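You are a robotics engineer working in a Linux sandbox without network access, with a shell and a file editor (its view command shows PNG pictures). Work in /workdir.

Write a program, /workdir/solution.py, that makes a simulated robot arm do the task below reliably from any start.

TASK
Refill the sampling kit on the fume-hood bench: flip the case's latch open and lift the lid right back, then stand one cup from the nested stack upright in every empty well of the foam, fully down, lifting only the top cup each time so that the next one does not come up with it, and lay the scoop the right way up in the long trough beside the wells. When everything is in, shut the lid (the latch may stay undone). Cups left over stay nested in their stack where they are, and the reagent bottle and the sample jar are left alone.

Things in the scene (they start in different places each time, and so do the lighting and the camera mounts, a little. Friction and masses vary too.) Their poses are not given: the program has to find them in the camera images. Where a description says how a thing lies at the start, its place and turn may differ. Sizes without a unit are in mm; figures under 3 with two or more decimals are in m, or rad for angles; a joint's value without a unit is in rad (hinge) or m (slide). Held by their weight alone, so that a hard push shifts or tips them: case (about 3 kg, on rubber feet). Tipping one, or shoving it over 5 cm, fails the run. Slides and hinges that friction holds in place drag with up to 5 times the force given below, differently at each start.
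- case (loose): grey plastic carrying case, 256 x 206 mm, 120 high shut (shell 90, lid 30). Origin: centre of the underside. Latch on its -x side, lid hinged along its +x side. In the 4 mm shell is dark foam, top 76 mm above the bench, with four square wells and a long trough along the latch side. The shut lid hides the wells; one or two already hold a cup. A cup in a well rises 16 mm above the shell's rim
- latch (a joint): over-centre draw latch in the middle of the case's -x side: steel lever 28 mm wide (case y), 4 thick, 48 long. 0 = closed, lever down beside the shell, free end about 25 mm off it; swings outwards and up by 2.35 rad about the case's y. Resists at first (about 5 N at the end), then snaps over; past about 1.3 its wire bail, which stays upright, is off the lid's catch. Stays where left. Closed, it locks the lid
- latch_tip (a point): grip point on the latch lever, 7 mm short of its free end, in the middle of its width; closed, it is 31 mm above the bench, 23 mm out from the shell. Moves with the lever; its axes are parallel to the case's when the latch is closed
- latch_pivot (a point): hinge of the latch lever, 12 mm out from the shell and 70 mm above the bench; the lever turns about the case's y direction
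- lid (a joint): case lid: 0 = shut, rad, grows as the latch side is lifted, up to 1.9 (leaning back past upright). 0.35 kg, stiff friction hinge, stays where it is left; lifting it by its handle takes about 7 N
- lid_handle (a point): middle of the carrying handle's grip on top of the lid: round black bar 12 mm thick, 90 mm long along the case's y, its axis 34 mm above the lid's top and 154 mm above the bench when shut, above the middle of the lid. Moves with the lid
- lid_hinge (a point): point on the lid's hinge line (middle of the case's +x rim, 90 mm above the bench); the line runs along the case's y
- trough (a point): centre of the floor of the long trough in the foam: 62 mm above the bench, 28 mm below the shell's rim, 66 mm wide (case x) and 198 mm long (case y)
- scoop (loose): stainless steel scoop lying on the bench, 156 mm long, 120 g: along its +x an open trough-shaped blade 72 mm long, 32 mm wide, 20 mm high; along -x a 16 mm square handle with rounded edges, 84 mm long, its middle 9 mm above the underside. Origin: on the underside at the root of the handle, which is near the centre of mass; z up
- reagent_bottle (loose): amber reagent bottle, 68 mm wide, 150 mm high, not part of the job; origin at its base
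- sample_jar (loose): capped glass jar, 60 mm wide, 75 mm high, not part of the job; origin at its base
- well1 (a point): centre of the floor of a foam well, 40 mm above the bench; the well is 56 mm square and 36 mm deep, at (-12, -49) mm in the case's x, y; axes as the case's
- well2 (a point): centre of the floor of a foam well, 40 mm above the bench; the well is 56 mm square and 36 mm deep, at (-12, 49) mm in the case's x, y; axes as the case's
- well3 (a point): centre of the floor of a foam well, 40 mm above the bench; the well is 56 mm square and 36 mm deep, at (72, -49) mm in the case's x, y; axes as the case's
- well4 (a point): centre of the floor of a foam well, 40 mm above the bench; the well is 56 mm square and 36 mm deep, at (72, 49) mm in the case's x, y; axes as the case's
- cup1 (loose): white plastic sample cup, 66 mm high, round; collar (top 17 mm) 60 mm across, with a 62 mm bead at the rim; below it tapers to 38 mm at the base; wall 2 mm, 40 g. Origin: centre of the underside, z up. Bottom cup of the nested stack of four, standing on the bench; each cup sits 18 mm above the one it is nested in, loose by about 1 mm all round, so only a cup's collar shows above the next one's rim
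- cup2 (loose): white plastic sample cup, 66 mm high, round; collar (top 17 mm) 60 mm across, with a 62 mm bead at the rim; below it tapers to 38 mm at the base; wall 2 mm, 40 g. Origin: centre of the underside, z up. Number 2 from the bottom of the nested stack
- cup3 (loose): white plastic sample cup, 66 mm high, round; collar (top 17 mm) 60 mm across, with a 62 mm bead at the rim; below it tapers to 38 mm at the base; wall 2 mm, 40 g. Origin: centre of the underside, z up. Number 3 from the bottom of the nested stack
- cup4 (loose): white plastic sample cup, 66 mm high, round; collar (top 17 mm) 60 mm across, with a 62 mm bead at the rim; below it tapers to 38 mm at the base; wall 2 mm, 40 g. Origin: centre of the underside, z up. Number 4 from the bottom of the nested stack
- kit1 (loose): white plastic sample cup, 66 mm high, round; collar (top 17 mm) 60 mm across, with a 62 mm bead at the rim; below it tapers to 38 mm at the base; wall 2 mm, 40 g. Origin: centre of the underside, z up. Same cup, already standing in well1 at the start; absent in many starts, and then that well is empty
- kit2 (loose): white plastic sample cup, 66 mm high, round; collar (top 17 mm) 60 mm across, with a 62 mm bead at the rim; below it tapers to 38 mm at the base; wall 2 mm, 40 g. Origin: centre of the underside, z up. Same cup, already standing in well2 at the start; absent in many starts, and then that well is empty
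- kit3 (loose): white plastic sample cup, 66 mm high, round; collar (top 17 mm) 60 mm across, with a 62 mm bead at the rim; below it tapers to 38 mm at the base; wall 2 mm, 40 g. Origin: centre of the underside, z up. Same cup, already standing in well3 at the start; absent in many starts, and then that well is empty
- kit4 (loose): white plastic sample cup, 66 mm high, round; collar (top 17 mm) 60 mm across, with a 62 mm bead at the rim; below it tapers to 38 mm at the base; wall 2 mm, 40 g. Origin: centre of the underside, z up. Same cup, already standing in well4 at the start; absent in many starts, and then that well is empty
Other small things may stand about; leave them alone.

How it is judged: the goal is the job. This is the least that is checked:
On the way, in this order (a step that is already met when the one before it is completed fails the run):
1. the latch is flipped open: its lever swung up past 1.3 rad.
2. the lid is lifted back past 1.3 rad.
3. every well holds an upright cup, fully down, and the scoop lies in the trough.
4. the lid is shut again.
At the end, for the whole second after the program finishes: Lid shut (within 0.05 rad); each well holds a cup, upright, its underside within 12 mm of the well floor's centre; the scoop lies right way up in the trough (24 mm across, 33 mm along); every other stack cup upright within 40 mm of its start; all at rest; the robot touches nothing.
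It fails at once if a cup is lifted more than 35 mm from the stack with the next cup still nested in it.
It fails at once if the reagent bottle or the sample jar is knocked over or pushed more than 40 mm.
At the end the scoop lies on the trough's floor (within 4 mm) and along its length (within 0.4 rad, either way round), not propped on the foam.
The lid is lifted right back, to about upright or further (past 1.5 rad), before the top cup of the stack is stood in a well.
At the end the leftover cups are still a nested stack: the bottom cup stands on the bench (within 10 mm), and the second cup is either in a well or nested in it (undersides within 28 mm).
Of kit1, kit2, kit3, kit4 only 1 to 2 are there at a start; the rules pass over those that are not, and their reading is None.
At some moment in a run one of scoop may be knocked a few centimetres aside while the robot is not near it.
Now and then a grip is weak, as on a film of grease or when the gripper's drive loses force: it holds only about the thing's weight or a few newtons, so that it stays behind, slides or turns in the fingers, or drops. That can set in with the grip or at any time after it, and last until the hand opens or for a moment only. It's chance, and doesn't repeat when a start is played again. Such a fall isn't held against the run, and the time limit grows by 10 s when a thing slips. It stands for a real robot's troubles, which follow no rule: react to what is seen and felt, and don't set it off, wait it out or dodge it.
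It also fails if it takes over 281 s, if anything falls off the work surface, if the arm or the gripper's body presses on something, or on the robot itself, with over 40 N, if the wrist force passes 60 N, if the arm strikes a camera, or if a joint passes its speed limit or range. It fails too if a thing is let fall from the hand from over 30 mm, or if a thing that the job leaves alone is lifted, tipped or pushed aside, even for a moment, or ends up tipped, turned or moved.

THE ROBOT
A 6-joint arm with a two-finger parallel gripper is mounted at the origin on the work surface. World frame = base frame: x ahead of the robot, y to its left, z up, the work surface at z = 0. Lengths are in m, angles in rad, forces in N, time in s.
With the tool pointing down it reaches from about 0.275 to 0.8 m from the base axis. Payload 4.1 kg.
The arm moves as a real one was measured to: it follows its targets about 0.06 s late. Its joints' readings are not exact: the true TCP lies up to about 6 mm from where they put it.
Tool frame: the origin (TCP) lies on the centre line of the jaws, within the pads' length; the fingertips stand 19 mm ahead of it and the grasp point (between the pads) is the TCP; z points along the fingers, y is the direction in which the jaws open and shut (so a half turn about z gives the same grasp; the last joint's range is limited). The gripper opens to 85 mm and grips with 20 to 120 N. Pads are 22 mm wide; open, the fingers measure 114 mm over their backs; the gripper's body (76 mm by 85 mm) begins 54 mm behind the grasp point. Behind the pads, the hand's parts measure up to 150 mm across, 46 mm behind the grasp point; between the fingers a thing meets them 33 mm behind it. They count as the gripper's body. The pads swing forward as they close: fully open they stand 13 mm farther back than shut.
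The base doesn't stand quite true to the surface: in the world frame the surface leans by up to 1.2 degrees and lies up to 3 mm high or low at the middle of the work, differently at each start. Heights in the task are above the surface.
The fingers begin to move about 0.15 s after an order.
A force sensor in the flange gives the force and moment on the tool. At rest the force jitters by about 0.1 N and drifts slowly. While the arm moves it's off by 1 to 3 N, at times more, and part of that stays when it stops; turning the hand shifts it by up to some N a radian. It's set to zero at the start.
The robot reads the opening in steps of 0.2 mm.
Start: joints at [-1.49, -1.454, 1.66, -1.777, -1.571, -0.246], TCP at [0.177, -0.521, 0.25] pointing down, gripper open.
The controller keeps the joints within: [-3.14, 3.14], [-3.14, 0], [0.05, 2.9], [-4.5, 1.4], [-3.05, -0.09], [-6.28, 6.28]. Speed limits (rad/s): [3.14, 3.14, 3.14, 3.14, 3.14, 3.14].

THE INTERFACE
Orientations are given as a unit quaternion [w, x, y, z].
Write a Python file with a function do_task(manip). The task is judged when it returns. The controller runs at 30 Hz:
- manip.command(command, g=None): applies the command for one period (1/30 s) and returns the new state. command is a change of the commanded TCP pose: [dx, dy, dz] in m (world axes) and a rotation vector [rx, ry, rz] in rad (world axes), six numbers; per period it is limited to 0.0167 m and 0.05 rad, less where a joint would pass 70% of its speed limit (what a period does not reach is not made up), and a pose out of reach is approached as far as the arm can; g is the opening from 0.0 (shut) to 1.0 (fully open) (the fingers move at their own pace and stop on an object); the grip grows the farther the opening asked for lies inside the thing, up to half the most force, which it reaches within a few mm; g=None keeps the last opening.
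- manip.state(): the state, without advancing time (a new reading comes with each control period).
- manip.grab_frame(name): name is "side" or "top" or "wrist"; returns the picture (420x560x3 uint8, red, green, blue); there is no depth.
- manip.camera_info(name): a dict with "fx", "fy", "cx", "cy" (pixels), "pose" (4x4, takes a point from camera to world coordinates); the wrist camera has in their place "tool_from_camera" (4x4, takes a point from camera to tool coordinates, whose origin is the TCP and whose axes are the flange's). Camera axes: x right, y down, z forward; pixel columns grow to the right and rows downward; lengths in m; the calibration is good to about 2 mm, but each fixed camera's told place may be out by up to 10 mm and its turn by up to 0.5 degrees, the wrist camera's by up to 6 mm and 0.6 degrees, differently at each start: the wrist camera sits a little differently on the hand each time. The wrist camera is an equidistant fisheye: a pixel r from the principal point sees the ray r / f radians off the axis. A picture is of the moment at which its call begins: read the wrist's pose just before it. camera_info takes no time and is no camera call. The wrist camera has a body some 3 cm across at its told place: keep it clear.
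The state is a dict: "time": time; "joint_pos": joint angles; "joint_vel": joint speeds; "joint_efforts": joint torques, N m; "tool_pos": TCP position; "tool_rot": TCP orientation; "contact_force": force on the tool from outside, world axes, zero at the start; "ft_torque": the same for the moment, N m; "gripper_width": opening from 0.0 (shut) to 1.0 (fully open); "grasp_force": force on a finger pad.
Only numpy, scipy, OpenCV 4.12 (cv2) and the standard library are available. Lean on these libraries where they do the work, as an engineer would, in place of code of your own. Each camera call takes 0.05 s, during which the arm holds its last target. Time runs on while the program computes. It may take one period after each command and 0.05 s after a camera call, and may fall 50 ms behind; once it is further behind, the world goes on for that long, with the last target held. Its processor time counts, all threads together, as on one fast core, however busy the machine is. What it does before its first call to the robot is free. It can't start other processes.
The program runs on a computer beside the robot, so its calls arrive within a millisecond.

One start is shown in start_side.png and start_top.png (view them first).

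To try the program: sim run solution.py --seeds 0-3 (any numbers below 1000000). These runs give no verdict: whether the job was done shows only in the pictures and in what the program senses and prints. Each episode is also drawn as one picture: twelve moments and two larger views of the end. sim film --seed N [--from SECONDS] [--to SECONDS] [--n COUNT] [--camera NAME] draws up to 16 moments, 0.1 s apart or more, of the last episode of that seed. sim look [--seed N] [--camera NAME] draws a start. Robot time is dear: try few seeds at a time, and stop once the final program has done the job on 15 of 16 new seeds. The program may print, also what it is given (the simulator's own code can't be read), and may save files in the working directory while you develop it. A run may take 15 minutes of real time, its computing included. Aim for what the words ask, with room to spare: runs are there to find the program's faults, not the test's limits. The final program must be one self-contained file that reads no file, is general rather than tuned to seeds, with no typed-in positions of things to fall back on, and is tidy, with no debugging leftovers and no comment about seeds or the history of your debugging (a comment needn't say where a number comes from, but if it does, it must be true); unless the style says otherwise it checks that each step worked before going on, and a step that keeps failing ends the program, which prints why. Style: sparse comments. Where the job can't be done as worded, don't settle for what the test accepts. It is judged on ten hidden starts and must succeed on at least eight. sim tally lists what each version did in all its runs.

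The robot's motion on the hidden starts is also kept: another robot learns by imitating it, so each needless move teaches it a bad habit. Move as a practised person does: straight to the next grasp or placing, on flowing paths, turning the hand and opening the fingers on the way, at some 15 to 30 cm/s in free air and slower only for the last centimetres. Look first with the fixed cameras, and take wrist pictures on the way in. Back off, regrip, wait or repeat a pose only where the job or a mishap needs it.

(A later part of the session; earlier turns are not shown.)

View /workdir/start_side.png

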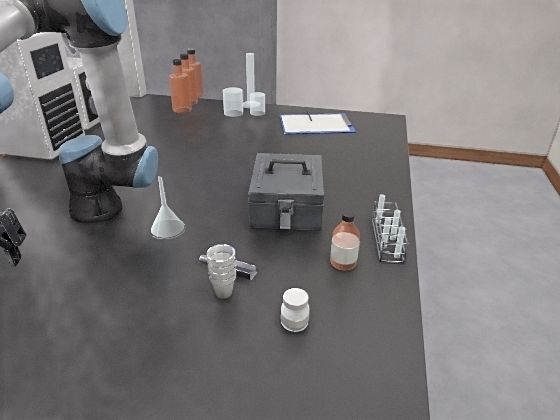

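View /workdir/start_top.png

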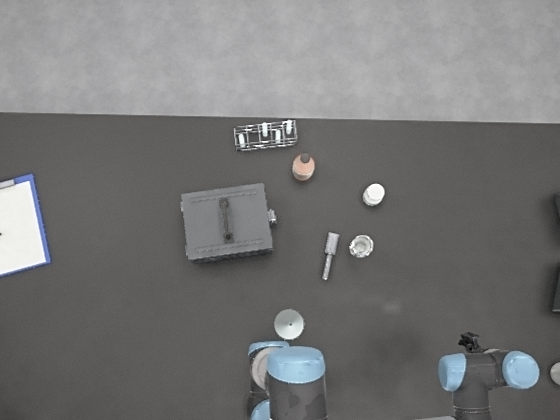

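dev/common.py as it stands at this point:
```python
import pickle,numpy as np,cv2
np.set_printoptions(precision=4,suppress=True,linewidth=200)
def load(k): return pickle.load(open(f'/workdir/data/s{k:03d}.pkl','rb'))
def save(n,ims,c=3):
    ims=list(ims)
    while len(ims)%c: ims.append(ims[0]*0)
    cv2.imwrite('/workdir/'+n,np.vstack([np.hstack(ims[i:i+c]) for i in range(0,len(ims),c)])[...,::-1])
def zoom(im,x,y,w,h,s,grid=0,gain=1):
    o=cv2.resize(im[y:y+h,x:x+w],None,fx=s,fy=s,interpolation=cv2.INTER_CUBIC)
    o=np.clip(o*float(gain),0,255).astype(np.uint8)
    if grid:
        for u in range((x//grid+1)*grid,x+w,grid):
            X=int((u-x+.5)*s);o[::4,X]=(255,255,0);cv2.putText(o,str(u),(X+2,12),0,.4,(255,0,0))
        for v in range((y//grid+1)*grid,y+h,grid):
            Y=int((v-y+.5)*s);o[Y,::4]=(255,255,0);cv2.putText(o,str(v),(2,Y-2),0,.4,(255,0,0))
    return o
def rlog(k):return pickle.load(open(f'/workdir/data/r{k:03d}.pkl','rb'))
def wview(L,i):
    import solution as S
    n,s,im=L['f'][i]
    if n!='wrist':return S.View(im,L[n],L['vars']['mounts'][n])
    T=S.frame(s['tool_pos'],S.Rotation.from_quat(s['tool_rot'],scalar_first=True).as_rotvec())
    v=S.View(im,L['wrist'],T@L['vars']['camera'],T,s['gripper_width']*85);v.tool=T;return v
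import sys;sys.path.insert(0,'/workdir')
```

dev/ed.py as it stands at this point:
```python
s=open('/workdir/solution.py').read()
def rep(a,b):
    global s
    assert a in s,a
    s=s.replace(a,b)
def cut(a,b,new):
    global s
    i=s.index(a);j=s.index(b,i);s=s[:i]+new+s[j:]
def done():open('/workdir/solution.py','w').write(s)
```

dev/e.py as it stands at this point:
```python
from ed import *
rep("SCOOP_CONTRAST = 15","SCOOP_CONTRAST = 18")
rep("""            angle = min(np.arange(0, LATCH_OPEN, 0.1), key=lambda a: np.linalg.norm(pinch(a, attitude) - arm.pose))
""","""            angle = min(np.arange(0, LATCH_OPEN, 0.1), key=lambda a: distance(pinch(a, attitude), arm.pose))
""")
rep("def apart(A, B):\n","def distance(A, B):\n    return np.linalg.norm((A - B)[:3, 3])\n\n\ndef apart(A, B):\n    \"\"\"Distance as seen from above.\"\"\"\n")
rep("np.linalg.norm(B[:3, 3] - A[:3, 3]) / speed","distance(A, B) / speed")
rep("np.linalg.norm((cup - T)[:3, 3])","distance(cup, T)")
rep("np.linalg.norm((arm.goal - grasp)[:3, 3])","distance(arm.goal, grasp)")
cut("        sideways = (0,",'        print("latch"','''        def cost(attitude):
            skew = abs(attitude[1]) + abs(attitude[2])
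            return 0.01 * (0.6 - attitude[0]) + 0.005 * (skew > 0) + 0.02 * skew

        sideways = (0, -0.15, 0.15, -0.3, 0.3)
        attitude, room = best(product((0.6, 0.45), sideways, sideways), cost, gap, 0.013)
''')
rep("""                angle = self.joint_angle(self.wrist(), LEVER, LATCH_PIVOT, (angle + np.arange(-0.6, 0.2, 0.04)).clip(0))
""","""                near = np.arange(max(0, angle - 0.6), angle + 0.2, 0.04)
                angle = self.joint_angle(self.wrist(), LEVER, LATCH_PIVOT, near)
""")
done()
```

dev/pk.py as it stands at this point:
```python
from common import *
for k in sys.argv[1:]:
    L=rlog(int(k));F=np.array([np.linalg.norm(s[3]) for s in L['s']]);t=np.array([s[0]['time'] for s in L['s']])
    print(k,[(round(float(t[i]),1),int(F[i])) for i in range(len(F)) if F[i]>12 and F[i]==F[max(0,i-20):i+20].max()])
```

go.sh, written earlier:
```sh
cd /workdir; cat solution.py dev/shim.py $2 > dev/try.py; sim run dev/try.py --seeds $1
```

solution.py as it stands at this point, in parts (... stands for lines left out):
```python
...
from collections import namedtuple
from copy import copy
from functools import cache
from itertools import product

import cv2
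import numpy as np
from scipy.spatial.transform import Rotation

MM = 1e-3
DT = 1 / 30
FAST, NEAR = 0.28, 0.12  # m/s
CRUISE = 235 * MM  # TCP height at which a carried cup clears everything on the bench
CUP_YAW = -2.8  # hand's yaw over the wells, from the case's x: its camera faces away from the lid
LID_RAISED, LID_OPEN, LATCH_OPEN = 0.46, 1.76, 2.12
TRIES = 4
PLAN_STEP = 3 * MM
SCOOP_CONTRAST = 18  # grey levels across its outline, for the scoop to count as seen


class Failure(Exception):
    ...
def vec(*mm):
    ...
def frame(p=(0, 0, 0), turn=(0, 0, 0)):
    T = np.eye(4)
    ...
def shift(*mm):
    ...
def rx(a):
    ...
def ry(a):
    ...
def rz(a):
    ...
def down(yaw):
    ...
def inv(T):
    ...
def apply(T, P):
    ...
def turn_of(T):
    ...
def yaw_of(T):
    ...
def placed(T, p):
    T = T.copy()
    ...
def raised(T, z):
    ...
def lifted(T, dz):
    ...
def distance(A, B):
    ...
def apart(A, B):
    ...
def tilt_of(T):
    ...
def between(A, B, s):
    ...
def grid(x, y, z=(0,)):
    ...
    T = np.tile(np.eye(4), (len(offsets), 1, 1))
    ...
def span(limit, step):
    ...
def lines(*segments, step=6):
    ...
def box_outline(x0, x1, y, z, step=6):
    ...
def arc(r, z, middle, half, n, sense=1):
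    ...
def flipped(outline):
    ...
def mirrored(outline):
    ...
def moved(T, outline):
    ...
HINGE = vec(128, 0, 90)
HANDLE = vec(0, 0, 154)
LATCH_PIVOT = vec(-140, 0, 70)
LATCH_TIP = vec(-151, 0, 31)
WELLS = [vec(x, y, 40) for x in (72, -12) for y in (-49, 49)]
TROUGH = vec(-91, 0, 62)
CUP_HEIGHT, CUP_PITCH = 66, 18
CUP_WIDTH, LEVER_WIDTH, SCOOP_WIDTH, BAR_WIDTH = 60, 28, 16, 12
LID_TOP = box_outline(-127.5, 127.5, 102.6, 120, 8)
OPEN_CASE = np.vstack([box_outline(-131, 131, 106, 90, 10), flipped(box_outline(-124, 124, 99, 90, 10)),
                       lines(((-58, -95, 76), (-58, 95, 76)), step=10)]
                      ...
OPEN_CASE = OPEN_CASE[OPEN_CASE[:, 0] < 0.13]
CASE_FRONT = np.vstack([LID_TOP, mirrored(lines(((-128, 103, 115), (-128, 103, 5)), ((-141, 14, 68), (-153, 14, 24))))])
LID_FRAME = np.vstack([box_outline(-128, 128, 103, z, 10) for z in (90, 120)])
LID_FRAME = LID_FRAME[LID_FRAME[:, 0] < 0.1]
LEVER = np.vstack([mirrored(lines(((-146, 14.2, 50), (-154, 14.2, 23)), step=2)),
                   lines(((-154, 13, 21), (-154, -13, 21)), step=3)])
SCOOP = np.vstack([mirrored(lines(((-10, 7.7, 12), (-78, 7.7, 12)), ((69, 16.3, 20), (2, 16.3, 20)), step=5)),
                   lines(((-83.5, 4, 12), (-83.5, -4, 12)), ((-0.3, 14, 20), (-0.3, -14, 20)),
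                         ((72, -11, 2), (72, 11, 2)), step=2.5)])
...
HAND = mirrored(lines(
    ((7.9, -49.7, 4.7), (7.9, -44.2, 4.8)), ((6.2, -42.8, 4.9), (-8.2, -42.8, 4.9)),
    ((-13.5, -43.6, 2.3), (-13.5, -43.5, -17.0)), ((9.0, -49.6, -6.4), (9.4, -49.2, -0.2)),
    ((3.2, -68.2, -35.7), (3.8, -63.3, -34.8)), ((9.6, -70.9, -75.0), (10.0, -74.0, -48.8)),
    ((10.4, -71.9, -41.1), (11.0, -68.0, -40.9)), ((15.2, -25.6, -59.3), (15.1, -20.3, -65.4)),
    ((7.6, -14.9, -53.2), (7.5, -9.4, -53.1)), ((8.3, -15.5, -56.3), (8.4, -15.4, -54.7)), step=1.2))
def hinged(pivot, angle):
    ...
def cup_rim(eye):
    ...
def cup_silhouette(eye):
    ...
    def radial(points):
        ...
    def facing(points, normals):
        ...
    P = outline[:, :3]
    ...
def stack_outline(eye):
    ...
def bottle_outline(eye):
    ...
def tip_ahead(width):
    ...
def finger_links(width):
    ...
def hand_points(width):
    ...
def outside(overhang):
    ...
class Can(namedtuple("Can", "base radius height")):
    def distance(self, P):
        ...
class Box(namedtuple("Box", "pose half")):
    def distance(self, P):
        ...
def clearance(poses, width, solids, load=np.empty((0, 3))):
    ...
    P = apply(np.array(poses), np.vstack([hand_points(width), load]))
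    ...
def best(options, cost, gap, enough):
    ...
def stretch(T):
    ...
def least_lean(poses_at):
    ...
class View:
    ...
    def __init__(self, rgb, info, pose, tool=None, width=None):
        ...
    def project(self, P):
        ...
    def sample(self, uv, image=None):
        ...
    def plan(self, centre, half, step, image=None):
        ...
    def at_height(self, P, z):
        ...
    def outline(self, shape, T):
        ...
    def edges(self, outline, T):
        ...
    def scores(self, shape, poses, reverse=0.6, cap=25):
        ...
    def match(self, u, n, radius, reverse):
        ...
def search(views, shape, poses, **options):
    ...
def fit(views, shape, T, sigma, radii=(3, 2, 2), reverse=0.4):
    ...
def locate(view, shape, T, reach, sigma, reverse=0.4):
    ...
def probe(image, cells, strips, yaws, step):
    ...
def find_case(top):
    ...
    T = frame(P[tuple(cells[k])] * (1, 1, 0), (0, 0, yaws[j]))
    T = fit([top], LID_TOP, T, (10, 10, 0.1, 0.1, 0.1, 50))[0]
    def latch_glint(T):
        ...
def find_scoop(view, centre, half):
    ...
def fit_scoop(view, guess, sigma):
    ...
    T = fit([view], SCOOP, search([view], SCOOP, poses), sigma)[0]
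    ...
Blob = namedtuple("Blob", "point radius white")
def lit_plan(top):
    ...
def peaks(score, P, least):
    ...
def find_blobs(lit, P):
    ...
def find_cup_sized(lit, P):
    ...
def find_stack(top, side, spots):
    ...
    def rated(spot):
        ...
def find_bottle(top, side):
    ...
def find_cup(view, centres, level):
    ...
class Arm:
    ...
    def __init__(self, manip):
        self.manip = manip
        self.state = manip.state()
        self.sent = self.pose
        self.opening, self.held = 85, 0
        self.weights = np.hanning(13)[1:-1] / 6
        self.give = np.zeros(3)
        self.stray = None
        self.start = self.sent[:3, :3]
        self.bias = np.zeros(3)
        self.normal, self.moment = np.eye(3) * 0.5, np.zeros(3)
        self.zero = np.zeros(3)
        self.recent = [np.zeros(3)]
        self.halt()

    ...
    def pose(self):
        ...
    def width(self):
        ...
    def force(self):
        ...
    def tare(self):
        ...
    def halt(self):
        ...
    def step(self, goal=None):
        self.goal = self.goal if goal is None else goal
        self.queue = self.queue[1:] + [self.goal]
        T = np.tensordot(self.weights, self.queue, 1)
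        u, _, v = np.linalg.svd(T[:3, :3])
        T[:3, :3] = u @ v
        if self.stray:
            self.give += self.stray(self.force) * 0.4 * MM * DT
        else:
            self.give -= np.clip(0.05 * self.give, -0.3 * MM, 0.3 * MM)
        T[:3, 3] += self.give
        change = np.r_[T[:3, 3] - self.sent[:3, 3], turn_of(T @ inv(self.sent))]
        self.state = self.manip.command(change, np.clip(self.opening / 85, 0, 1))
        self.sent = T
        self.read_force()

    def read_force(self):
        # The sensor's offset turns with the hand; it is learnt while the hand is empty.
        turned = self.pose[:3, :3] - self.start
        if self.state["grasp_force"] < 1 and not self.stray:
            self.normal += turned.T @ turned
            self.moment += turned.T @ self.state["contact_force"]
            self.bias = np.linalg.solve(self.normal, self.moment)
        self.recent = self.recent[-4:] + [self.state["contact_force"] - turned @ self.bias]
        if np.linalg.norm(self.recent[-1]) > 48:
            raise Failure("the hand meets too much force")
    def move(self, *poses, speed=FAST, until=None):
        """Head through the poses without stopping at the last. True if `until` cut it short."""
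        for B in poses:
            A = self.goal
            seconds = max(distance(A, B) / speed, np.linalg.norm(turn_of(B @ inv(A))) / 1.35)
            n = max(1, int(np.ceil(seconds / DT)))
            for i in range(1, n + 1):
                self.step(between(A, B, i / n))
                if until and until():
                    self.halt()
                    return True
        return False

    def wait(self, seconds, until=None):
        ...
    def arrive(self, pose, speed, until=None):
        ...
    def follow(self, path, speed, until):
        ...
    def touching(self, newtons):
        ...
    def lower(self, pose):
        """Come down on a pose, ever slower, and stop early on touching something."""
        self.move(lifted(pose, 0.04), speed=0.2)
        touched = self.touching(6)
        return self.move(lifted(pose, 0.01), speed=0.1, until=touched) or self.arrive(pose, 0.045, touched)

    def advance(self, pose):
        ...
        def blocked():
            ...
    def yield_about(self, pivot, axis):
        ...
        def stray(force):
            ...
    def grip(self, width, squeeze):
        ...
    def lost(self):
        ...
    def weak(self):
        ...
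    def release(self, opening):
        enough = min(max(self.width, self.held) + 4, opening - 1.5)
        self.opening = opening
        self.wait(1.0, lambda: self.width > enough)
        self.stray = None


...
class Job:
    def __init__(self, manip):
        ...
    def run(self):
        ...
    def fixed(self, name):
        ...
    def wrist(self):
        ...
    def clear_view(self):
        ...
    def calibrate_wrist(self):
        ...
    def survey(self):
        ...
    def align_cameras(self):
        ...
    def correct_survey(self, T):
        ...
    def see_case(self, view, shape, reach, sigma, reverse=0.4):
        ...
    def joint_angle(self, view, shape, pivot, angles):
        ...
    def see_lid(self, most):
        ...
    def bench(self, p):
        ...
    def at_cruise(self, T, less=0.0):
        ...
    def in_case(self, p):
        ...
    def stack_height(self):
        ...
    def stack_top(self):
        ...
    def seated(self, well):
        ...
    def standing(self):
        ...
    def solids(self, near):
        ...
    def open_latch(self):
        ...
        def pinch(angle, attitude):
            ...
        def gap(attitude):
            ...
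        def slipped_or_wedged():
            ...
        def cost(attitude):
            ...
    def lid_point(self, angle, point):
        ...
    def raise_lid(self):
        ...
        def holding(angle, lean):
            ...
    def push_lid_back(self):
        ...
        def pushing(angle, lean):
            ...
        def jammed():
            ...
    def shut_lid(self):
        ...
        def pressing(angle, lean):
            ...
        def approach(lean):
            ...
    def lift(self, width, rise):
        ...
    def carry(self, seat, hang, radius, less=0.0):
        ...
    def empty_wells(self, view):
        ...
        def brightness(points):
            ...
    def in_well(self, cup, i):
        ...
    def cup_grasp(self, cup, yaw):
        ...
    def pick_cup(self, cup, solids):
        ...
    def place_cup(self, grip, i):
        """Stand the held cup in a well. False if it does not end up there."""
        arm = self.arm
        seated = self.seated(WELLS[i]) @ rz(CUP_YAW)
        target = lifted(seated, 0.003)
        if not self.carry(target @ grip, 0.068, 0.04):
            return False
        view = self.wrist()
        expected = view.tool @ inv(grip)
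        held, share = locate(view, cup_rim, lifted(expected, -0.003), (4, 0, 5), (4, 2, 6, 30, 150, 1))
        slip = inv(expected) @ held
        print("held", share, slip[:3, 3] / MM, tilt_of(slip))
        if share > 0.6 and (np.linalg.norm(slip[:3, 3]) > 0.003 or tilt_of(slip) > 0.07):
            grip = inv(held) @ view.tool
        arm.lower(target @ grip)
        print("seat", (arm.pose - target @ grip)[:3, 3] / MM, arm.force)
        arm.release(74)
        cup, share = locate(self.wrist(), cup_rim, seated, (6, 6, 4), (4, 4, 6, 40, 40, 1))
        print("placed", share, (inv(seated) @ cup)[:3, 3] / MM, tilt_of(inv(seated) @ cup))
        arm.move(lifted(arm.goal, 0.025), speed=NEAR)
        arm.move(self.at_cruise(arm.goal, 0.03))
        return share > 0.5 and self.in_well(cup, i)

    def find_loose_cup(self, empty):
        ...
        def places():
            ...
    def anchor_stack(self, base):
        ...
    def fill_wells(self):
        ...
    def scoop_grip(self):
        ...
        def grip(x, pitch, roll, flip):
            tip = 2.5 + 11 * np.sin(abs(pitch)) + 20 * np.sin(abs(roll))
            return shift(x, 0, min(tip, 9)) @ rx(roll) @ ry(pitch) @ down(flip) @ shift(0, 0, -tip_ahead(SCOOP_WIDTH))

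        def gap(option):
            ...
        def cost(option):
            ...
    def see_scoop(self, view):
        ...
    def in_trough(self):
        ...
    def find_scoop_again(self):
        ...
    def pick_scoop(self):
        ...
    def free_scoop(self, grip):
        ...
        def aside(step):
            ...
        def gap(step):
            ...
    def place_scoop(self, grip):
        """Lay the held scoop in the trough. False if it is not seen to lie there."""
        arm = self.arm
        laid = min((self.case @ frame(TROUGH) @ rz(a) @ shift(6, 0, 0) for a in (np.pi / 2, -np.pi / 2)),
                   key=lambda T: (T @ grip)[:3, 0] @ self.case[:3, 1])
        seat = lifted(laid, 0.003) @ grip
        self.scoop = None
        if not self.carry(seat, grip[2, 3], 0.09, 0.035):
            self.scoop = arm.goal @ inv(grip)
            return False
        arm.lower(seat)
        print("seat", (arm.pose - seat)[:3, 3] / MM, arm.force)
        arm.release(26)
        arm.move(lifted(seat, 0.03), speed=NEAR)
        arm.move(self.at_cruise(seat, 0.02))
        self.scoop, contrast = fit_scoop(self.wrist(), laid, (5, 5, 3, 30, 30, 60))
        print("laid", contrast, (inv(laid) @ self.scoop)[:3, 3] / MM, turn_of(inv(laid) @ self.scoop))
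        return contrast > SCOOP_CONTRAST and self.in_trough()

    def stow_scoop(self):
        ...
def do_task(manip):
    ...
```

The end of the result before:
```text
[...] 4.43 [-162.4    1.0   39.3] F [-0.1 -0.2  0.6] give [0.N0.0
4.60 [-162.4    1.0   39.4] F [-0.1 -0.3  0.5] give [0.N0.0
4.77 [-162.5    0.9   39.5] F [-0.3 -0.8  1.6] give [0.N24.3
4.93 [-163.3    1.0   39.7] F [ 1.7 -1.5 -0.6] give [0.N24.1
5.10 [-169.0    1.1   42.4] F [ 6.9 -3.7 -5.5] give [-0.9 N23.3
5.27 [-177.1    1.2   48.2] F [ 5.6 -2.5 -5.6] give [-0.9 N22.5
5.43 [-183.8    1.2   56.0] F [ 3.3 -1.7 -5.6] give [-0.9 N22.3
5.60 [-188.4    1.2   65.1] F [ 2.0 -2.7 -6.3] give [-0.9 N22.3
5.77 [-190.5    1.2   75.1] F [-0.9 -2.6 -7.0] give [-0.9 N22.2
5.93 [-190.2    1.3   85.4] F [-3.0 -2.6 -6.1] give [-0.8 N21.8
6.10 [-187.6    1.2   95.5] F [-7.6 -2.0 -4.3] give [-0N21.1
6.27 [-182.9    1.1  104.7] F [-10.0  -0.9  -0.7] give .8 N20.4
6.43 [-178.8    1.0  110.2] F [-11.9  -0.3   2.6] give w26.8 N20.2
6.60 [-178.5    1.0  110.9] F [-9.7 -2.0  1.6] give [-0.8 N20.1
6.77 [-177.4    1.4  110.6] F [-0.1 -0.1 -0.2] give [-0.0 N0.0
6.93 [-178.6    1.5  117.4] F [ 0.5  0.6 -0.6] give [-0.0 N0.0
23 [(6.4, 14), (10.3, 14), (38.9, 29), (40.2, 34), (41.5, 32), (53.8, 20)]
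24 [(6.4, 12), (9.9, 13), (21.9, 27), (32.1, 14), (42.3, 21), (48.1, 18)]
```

```bash
cd /workdir/dev; cat > t31.py <<'E'
from common import *
from solution import *
np.set_printoptions(precision=1,floatmode='fixed')
for k in (15,16,18,19,20,22,23,24):
    L=rlog(k);S=L['s'];c=np.array([e[1] for e in S]);p=np.array([e[0]['tool_pos'] for e in S]);sent=np.array([e[5] for e in S]);t=np.array([e[0]['time'] for e in S])
    q=np.array([abs(e[0]['joint_vel']) for e in S])/3.14;F=np.array([np.linalg.norm(e[3]) for e in S])
    e=sent-p;m=(F<4)&(t<18);a=(e[m]*c[m,:3]).sum()/(c[m,:3]**2).sum();r=np.linalg.norm(e-a*c[:,:3],axis=1)*1e3
    R=Rotation.from_quat(S[0][0]['tool_rot'],scalar_first=True);er=[]
    for x in S:
        R=Rotation.from_rotvec(x[1][3:])*R;er.append((R*Rotation.from_quat(x[0]['tool_rot'],scalar_first=True).inv()).as_rotvec())
    er=np.array(er);b=(er[m]*c[m,3:]).sum()/(c[m,3:]**2).sum();rr=np.linalg.norm(er-b*c[:,3:],axis=1)*1e3
    print(k,round(a,2),round(b,2),'res',np.percentile(r[F<4],[50,90,99,100]),np.percentile(rr[F<4],[50,90,99,100]),'contact',r.max().round(1),'maxstep',np.linalg.norm(c[:,:3],axis=1).max().round(4),np.linalg.norm(c[:,3:],axis=1).max().round(3),'q',q.max().round(2),t[q.max(1).argmax()].round(1),q.max(0).argmax())
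    if k==23:print([(round(float(t[i]),1),round(float(r[i]),1),round(float(rr[i])),round(float(q[i].max()),2)) for i in range(0,len(t),45)]);print(t[q.max(1)>.66],np.array([S[i][0]['joint_pos'] for i in np.where(q.max(1)>.66)[0][:3]]))
E
python3 t31.py
```

```text
15 0.41 1.42 res [0.2 0.6 3.2 5.1] [ 0.5  1.7  5.2 18.3] contact 5.1 maxstep 0.0093 0.044 q 0.64 25.5 5
16 0.41 1.42 res [0.2 0.6 3.3 5.0] [ 0.5  1.7  5.0 18.4] contact 5.0 maxstep 0.0093 0.045 q 0.61 39.0 5
18 0.42 1.42 res [0.1 0.6 3.1 5.3] [ 0.4  1.5  4.4 18.2] contact 5.3 maxstep 0.0093 0.044 q 0.62 8.0 5
19 0.42 1.42 res [0.2 0.6 2.9 5.6] [ 0.5  1.7  5.1 18.2] contact 5.6 maxstep 0.0093 0.045 q 0.58 36.9 5
20 0.42 1.41 res [0.1 0.6 3.1 5.3] [ 0.5  1.6  4.3 19.1] contact 5.3 maxstep 0.0093 0.045 q 0.55 7.9 5
22 0.42 1.42 res [0.2 0.6 3.3 5.3] [ 0.5  1.6  5.1 19.2] contact 5.3 maxstep 0.0093 0.045 q 0.54 11.6 5
23 0.42 1.42 res [0.2 4.9 5.2 6.8] [ 0.5 31.5 32.8 38.4] contact 6.8 maxstep 0.0093 0.045 q 0.7 42.5 2
[(0.3, 0.1, 0, 0.0), (1.8, 0.2, 1, 0.24), (3.4, 3.7, 2, 0.09), (4.9, 0.1, 1, 0.01), (6.4, 1.2, 2, 0.04), (7.9, 0.1, 0, 0.58), (9.5, 0.0, 0, 0.0), (11.0, 0.3, 2, 0.11), (12.5, 0.4, 3, 0.15), (14.0, 0.7, 1, 0.22), (15.6, 0.1, 0, 0.26), (17.1, 0.1, 0, 0.21), (18.6, 0.1, 0, 0.18), (20.2, 0.4, 1, 0.0), (21.7, 0.1, 0, 0.15), (23.2, 0.1, 0, 0.23), (24.8, 0.2, 0, 0.05), (26.3, 0.1, 0, 0.21), (27.8, 0.1, 0, 0.14), (29.4, 0.1, 0, 0.06), (30.9, 0.1, 1, 0.12), (32.4, 0.0, 0, 0.16), (34.0, 0.5, 2, 0.19), (35.5, 0.2, 1, 0.14), (37.0, 0.1, 0, 0.34), (38.6, 0.1, 1, 0.09), (40.2, 3.5, 6, 0.04), (41.9, 5.4, 2, 0.11), (43.4, 5.0, 31, 0.03), (44.9, 4.9, 31, 0.2), (46.4, 4.8, 31, 0.12), (47.9, 5.0, 31, 0.01), (49.5, 4.8, 31, 0.15), (51.0, 5.2, 33, 0.07), (52.5, 5.0, 32, 0.13), (54.0, 5.2, 30, 0.14)]
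[42.2 42.2 42.2 42.3 42.3 42.3 42.4 42.4 42.4 42.5 42.5 42.5 42.6] [[-0.5 -1.1  1.7 -2.4 -1.4 -0.5]
 [-0.5 -1.1  1.7 -2.4 -1.4 -0.5]
 [-0.5 -1.1  1.6 -2.3 -1.4 -0.4]]
24 0.41 1.42 res [0.2 0.6 3.4 5.3] [ 0.5  1.7  5.1 19.1] contact 5.3 maxstep 0.0093 0.045 q 0.54 8.1 5
```

```bash
cd /workdir/dev; cat > e.py <<'E'
from ed import *
rep("""        self.sent = T
        self.read_force()
""","""        self.sent = T
        self.make_up(change)
        self.read_force()

    def make_up(self, change):
        \"\"\"The controller drops motion that is too fast for a joint or out of reach: see where it is heading.\"\"\"
        pose, lag = self.pose, 1.4
        heading = placed(frame(turn=lag * change[3:]) @ pose, pose[:3, 3] + lag * change[:3])
        if np.abs(self.state["joint_vel"]).max() > 2.0 or distance(heading, self.sent) > 0.008:
            self.clipped_at = self.state["time"]
        if self.state["time"] < self.clipped_at + 0.5:
            self.sent = between(self.sent, heading, 0.25)
""")
rep("        self.stray = None\n        self.start","        self.stray = None\n        self.clipped_at = -np.inf\n        self.start")
rep("""            seconds = max(distance(A, B) / speed, np.linalg.norm(turn_of(B @ inv(A))) / 1.35)
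""","""            seconds = max(distance(A, B) / speed, np.linalg.norm(turn_of(B @ inv(A)) / TURN_RATES))
""")
rep("FAST, NEAR = 0.28, 0.12  # m/s\n","FAST, NEAR = 0.28, 0.12  # m/s\nTURN_RATES = (0.9, 0.9, 1.35)  # rad/s about the world's axes\n")
rep("""            return shift(x, 0, min(tip, 9)) @ rx(roll)""","""            x = min(x, -15 - 16 * pitch)  # leaning pads must stay clear of the blade
            return shift(x, 0, min(tip, 9)) @ rx(roll)""")
rep("0.46, 1.76, 2.12","0.46, 1.76, 2.0")
rep("target = lifted(seated, 0.003)","target = lifted(seated, 0.004)")
rep("seat = lifted(laid, 0.003)","seat = lifted(laid, 0.004)")
rep("self.arrive(pose, 0.045, touched)","self.arrive(pose, 0.04, touched)")
done()
E
python3 e.py; cd ..; dev/go.sh 143 | grep -v "cup yaw"; cd dev; python3 pk.py 25; sed -i 's/for k in (15.*/for k in (25,):/; s/k==23/k==25/' t31.py; python3 t31.py
```

```text
seed 143: ran (52.83 s, 0.28 s of it while the program computed)
  peaks (forces smoothed over 0.04 s; joint_speed as a share of its limit): {'wrist_N': 19.59, 'joint_speed': 0.68}
  printed:
    [0.3] stack [103, 54] 3
    [0.3] latch (0.6, 0, 0) 0.013
    [3.0] case 0.991 [-1.651  5.708  3.083] [ -7.743 -17.923  25.982]
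    [8.2] case 0.924 [1.387 0.17  2.462] [  3.974   1.38  -14.103]
    [10.8] lid 0.482
    [15.2] angle 1.79
    [16.0] case 0.6 [-2.576 -2.8   -2.148] [-0.024  0.218 16.735]
    [16.0] wells [1.749 0.623 1.779 0.647]
    [19.2] rim 0.757 [ 9.733 -2.967  6.857] 0.022
    [24.2] held 0.879 [-0.037 -0.267 -0.063] 0.006
    [25.3] seat [0.157 0.735 0.718] [-0.461  6.628  5.725]
    [25.6] placed 0.925 [-4.762 -0.12   3.268] 0.039
    [29.4] rim 0.737 [-0.311  0.196 -0.758] 0.022
    [34.2] held 0.867 [ 0.002 -0.168 -0.082] 0.009
    [35.3] seat [0.199 0.628 0.858] [-0.429  6.014  6.473]
    [35.5] placed 0.937 [-0.691  0.227  4.296] 0.02
    [36.0] scoop (-15, 0.5, 0, 3.141592653589793) 0.011
    [38.1] scoop seen [33.43, 12.53] [-475.742 -227.016   -0.392] [ 5.868 -0.069 -0.368]
    [38.1] scoop (-72, -0.25, 0, 3.141592653589793) 0.012
    [40.4] grasp [0.012 0.044 0.788] [-1.193  1.11   3.349]
    [41.2] free [0. 0. 0.] 0.006
    [44.6] seat [0.088 0.038 0.762] [ 4.002 -0.688  4.567]
    [45.5] laid 38.663 [ 4.235 -0.947  0.76 ] [ 0.002 -0.029 -0.002]
    [51.4] shut 0.933 [ 0.    -0.001 -0.006] [3.585 4.445 2.331]
    WEAK at 40.94 after 0.07 [(55.0, 14.6), (12.8, 15.6), (11.5, 15.6), (11.2, 15.6), (65.1, 14.1), (65.1, 14.1), (65.1, 14.1), (65.1, 14.1), (65.1, 14.1), (65.1, 14.1), (65.1, 14.1), (65.1, 14.1), (65.1, 14.1), (65.1, 14.1), (65.1, 14.1), (65.1, 14.1), (65.1, 14.1), (65.1, 14.1), (65.1, 14.1), (65.1, 14.1), (65.1, 14.1), (65.1, 14.1), (65.1, 14.1)]
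    log 25
seed 143 drawn, picture: /workdir/pics/film_111_143.png
1 run
25 [(6.4, 12), (10.3, 14), (50.8, 21)]
25 0.42 1.42 res [0.2 0.7 2.0 5.4] [ 0.4  1.5  4.8 18.5] contact 5.4 maxstep 0.0093 0.043 q 0.68 39.1 2
[(0.4, 0.1, 0, 0.0), (1.9, 0.2, 1, 0.24), (3.5, 3.7, 2, 0.09), (5.0, 0.2, 1, 0.04), (6.5, 0.8, 2, 0.0), (8.0, 0.1, 0, 0.56), (9.5, 0.1, 0, 0.0), (11.1, 0.4, 2, 0.12), (12.6, 0.3, 2, 0.17), (14.1, 0.6, 1, 0.22), (15.6, 0.2, 0, 0.26), (17.2, 0.1, 0, 0.22), (18.7, 0.1, 0, 0.16), (20.3, 0.3, 1, 0.0), (21.8, 0.0, 0, 0.16), (23.3, 0.1, 0, 0.23), (24.8, 0.1, 0, 0.08), (26.4, 0.5, 2, 0.13), (27.9, 0.1, 0, 0.18), (29.5, 3.4, 2, 0.06), (31.0, 0.2, 0, 0.06), (32.5, 0.1, 0, 0.12), (34.0, 0.1, 0, 0.22), (35.6, 0.1, 0, 0.0), (37.1, 0.2, 0, 0.35), (38.6, 0.2, 1, 0.44), (40.2, 0.4, 1, 0.04), (41.7, 0.2, 0, 0.2), (43.2, 0.4, 0, 0.12), (44.7, 0.7, 1, 0.0), (46.2, 0.4, 0, 0.14), (47.7, 0.4, 0, 0.09), (49.2, 0.7, 1, 0.13), (50.7, 0.8, 1, 0.01)]
[39.1 39.1] [[-0.4 -0.8  0.8 -1.5 -1.6 -0.4]
 [-0.4 -0.8  0.8 -1.4 -1.6 -0.4]]
```

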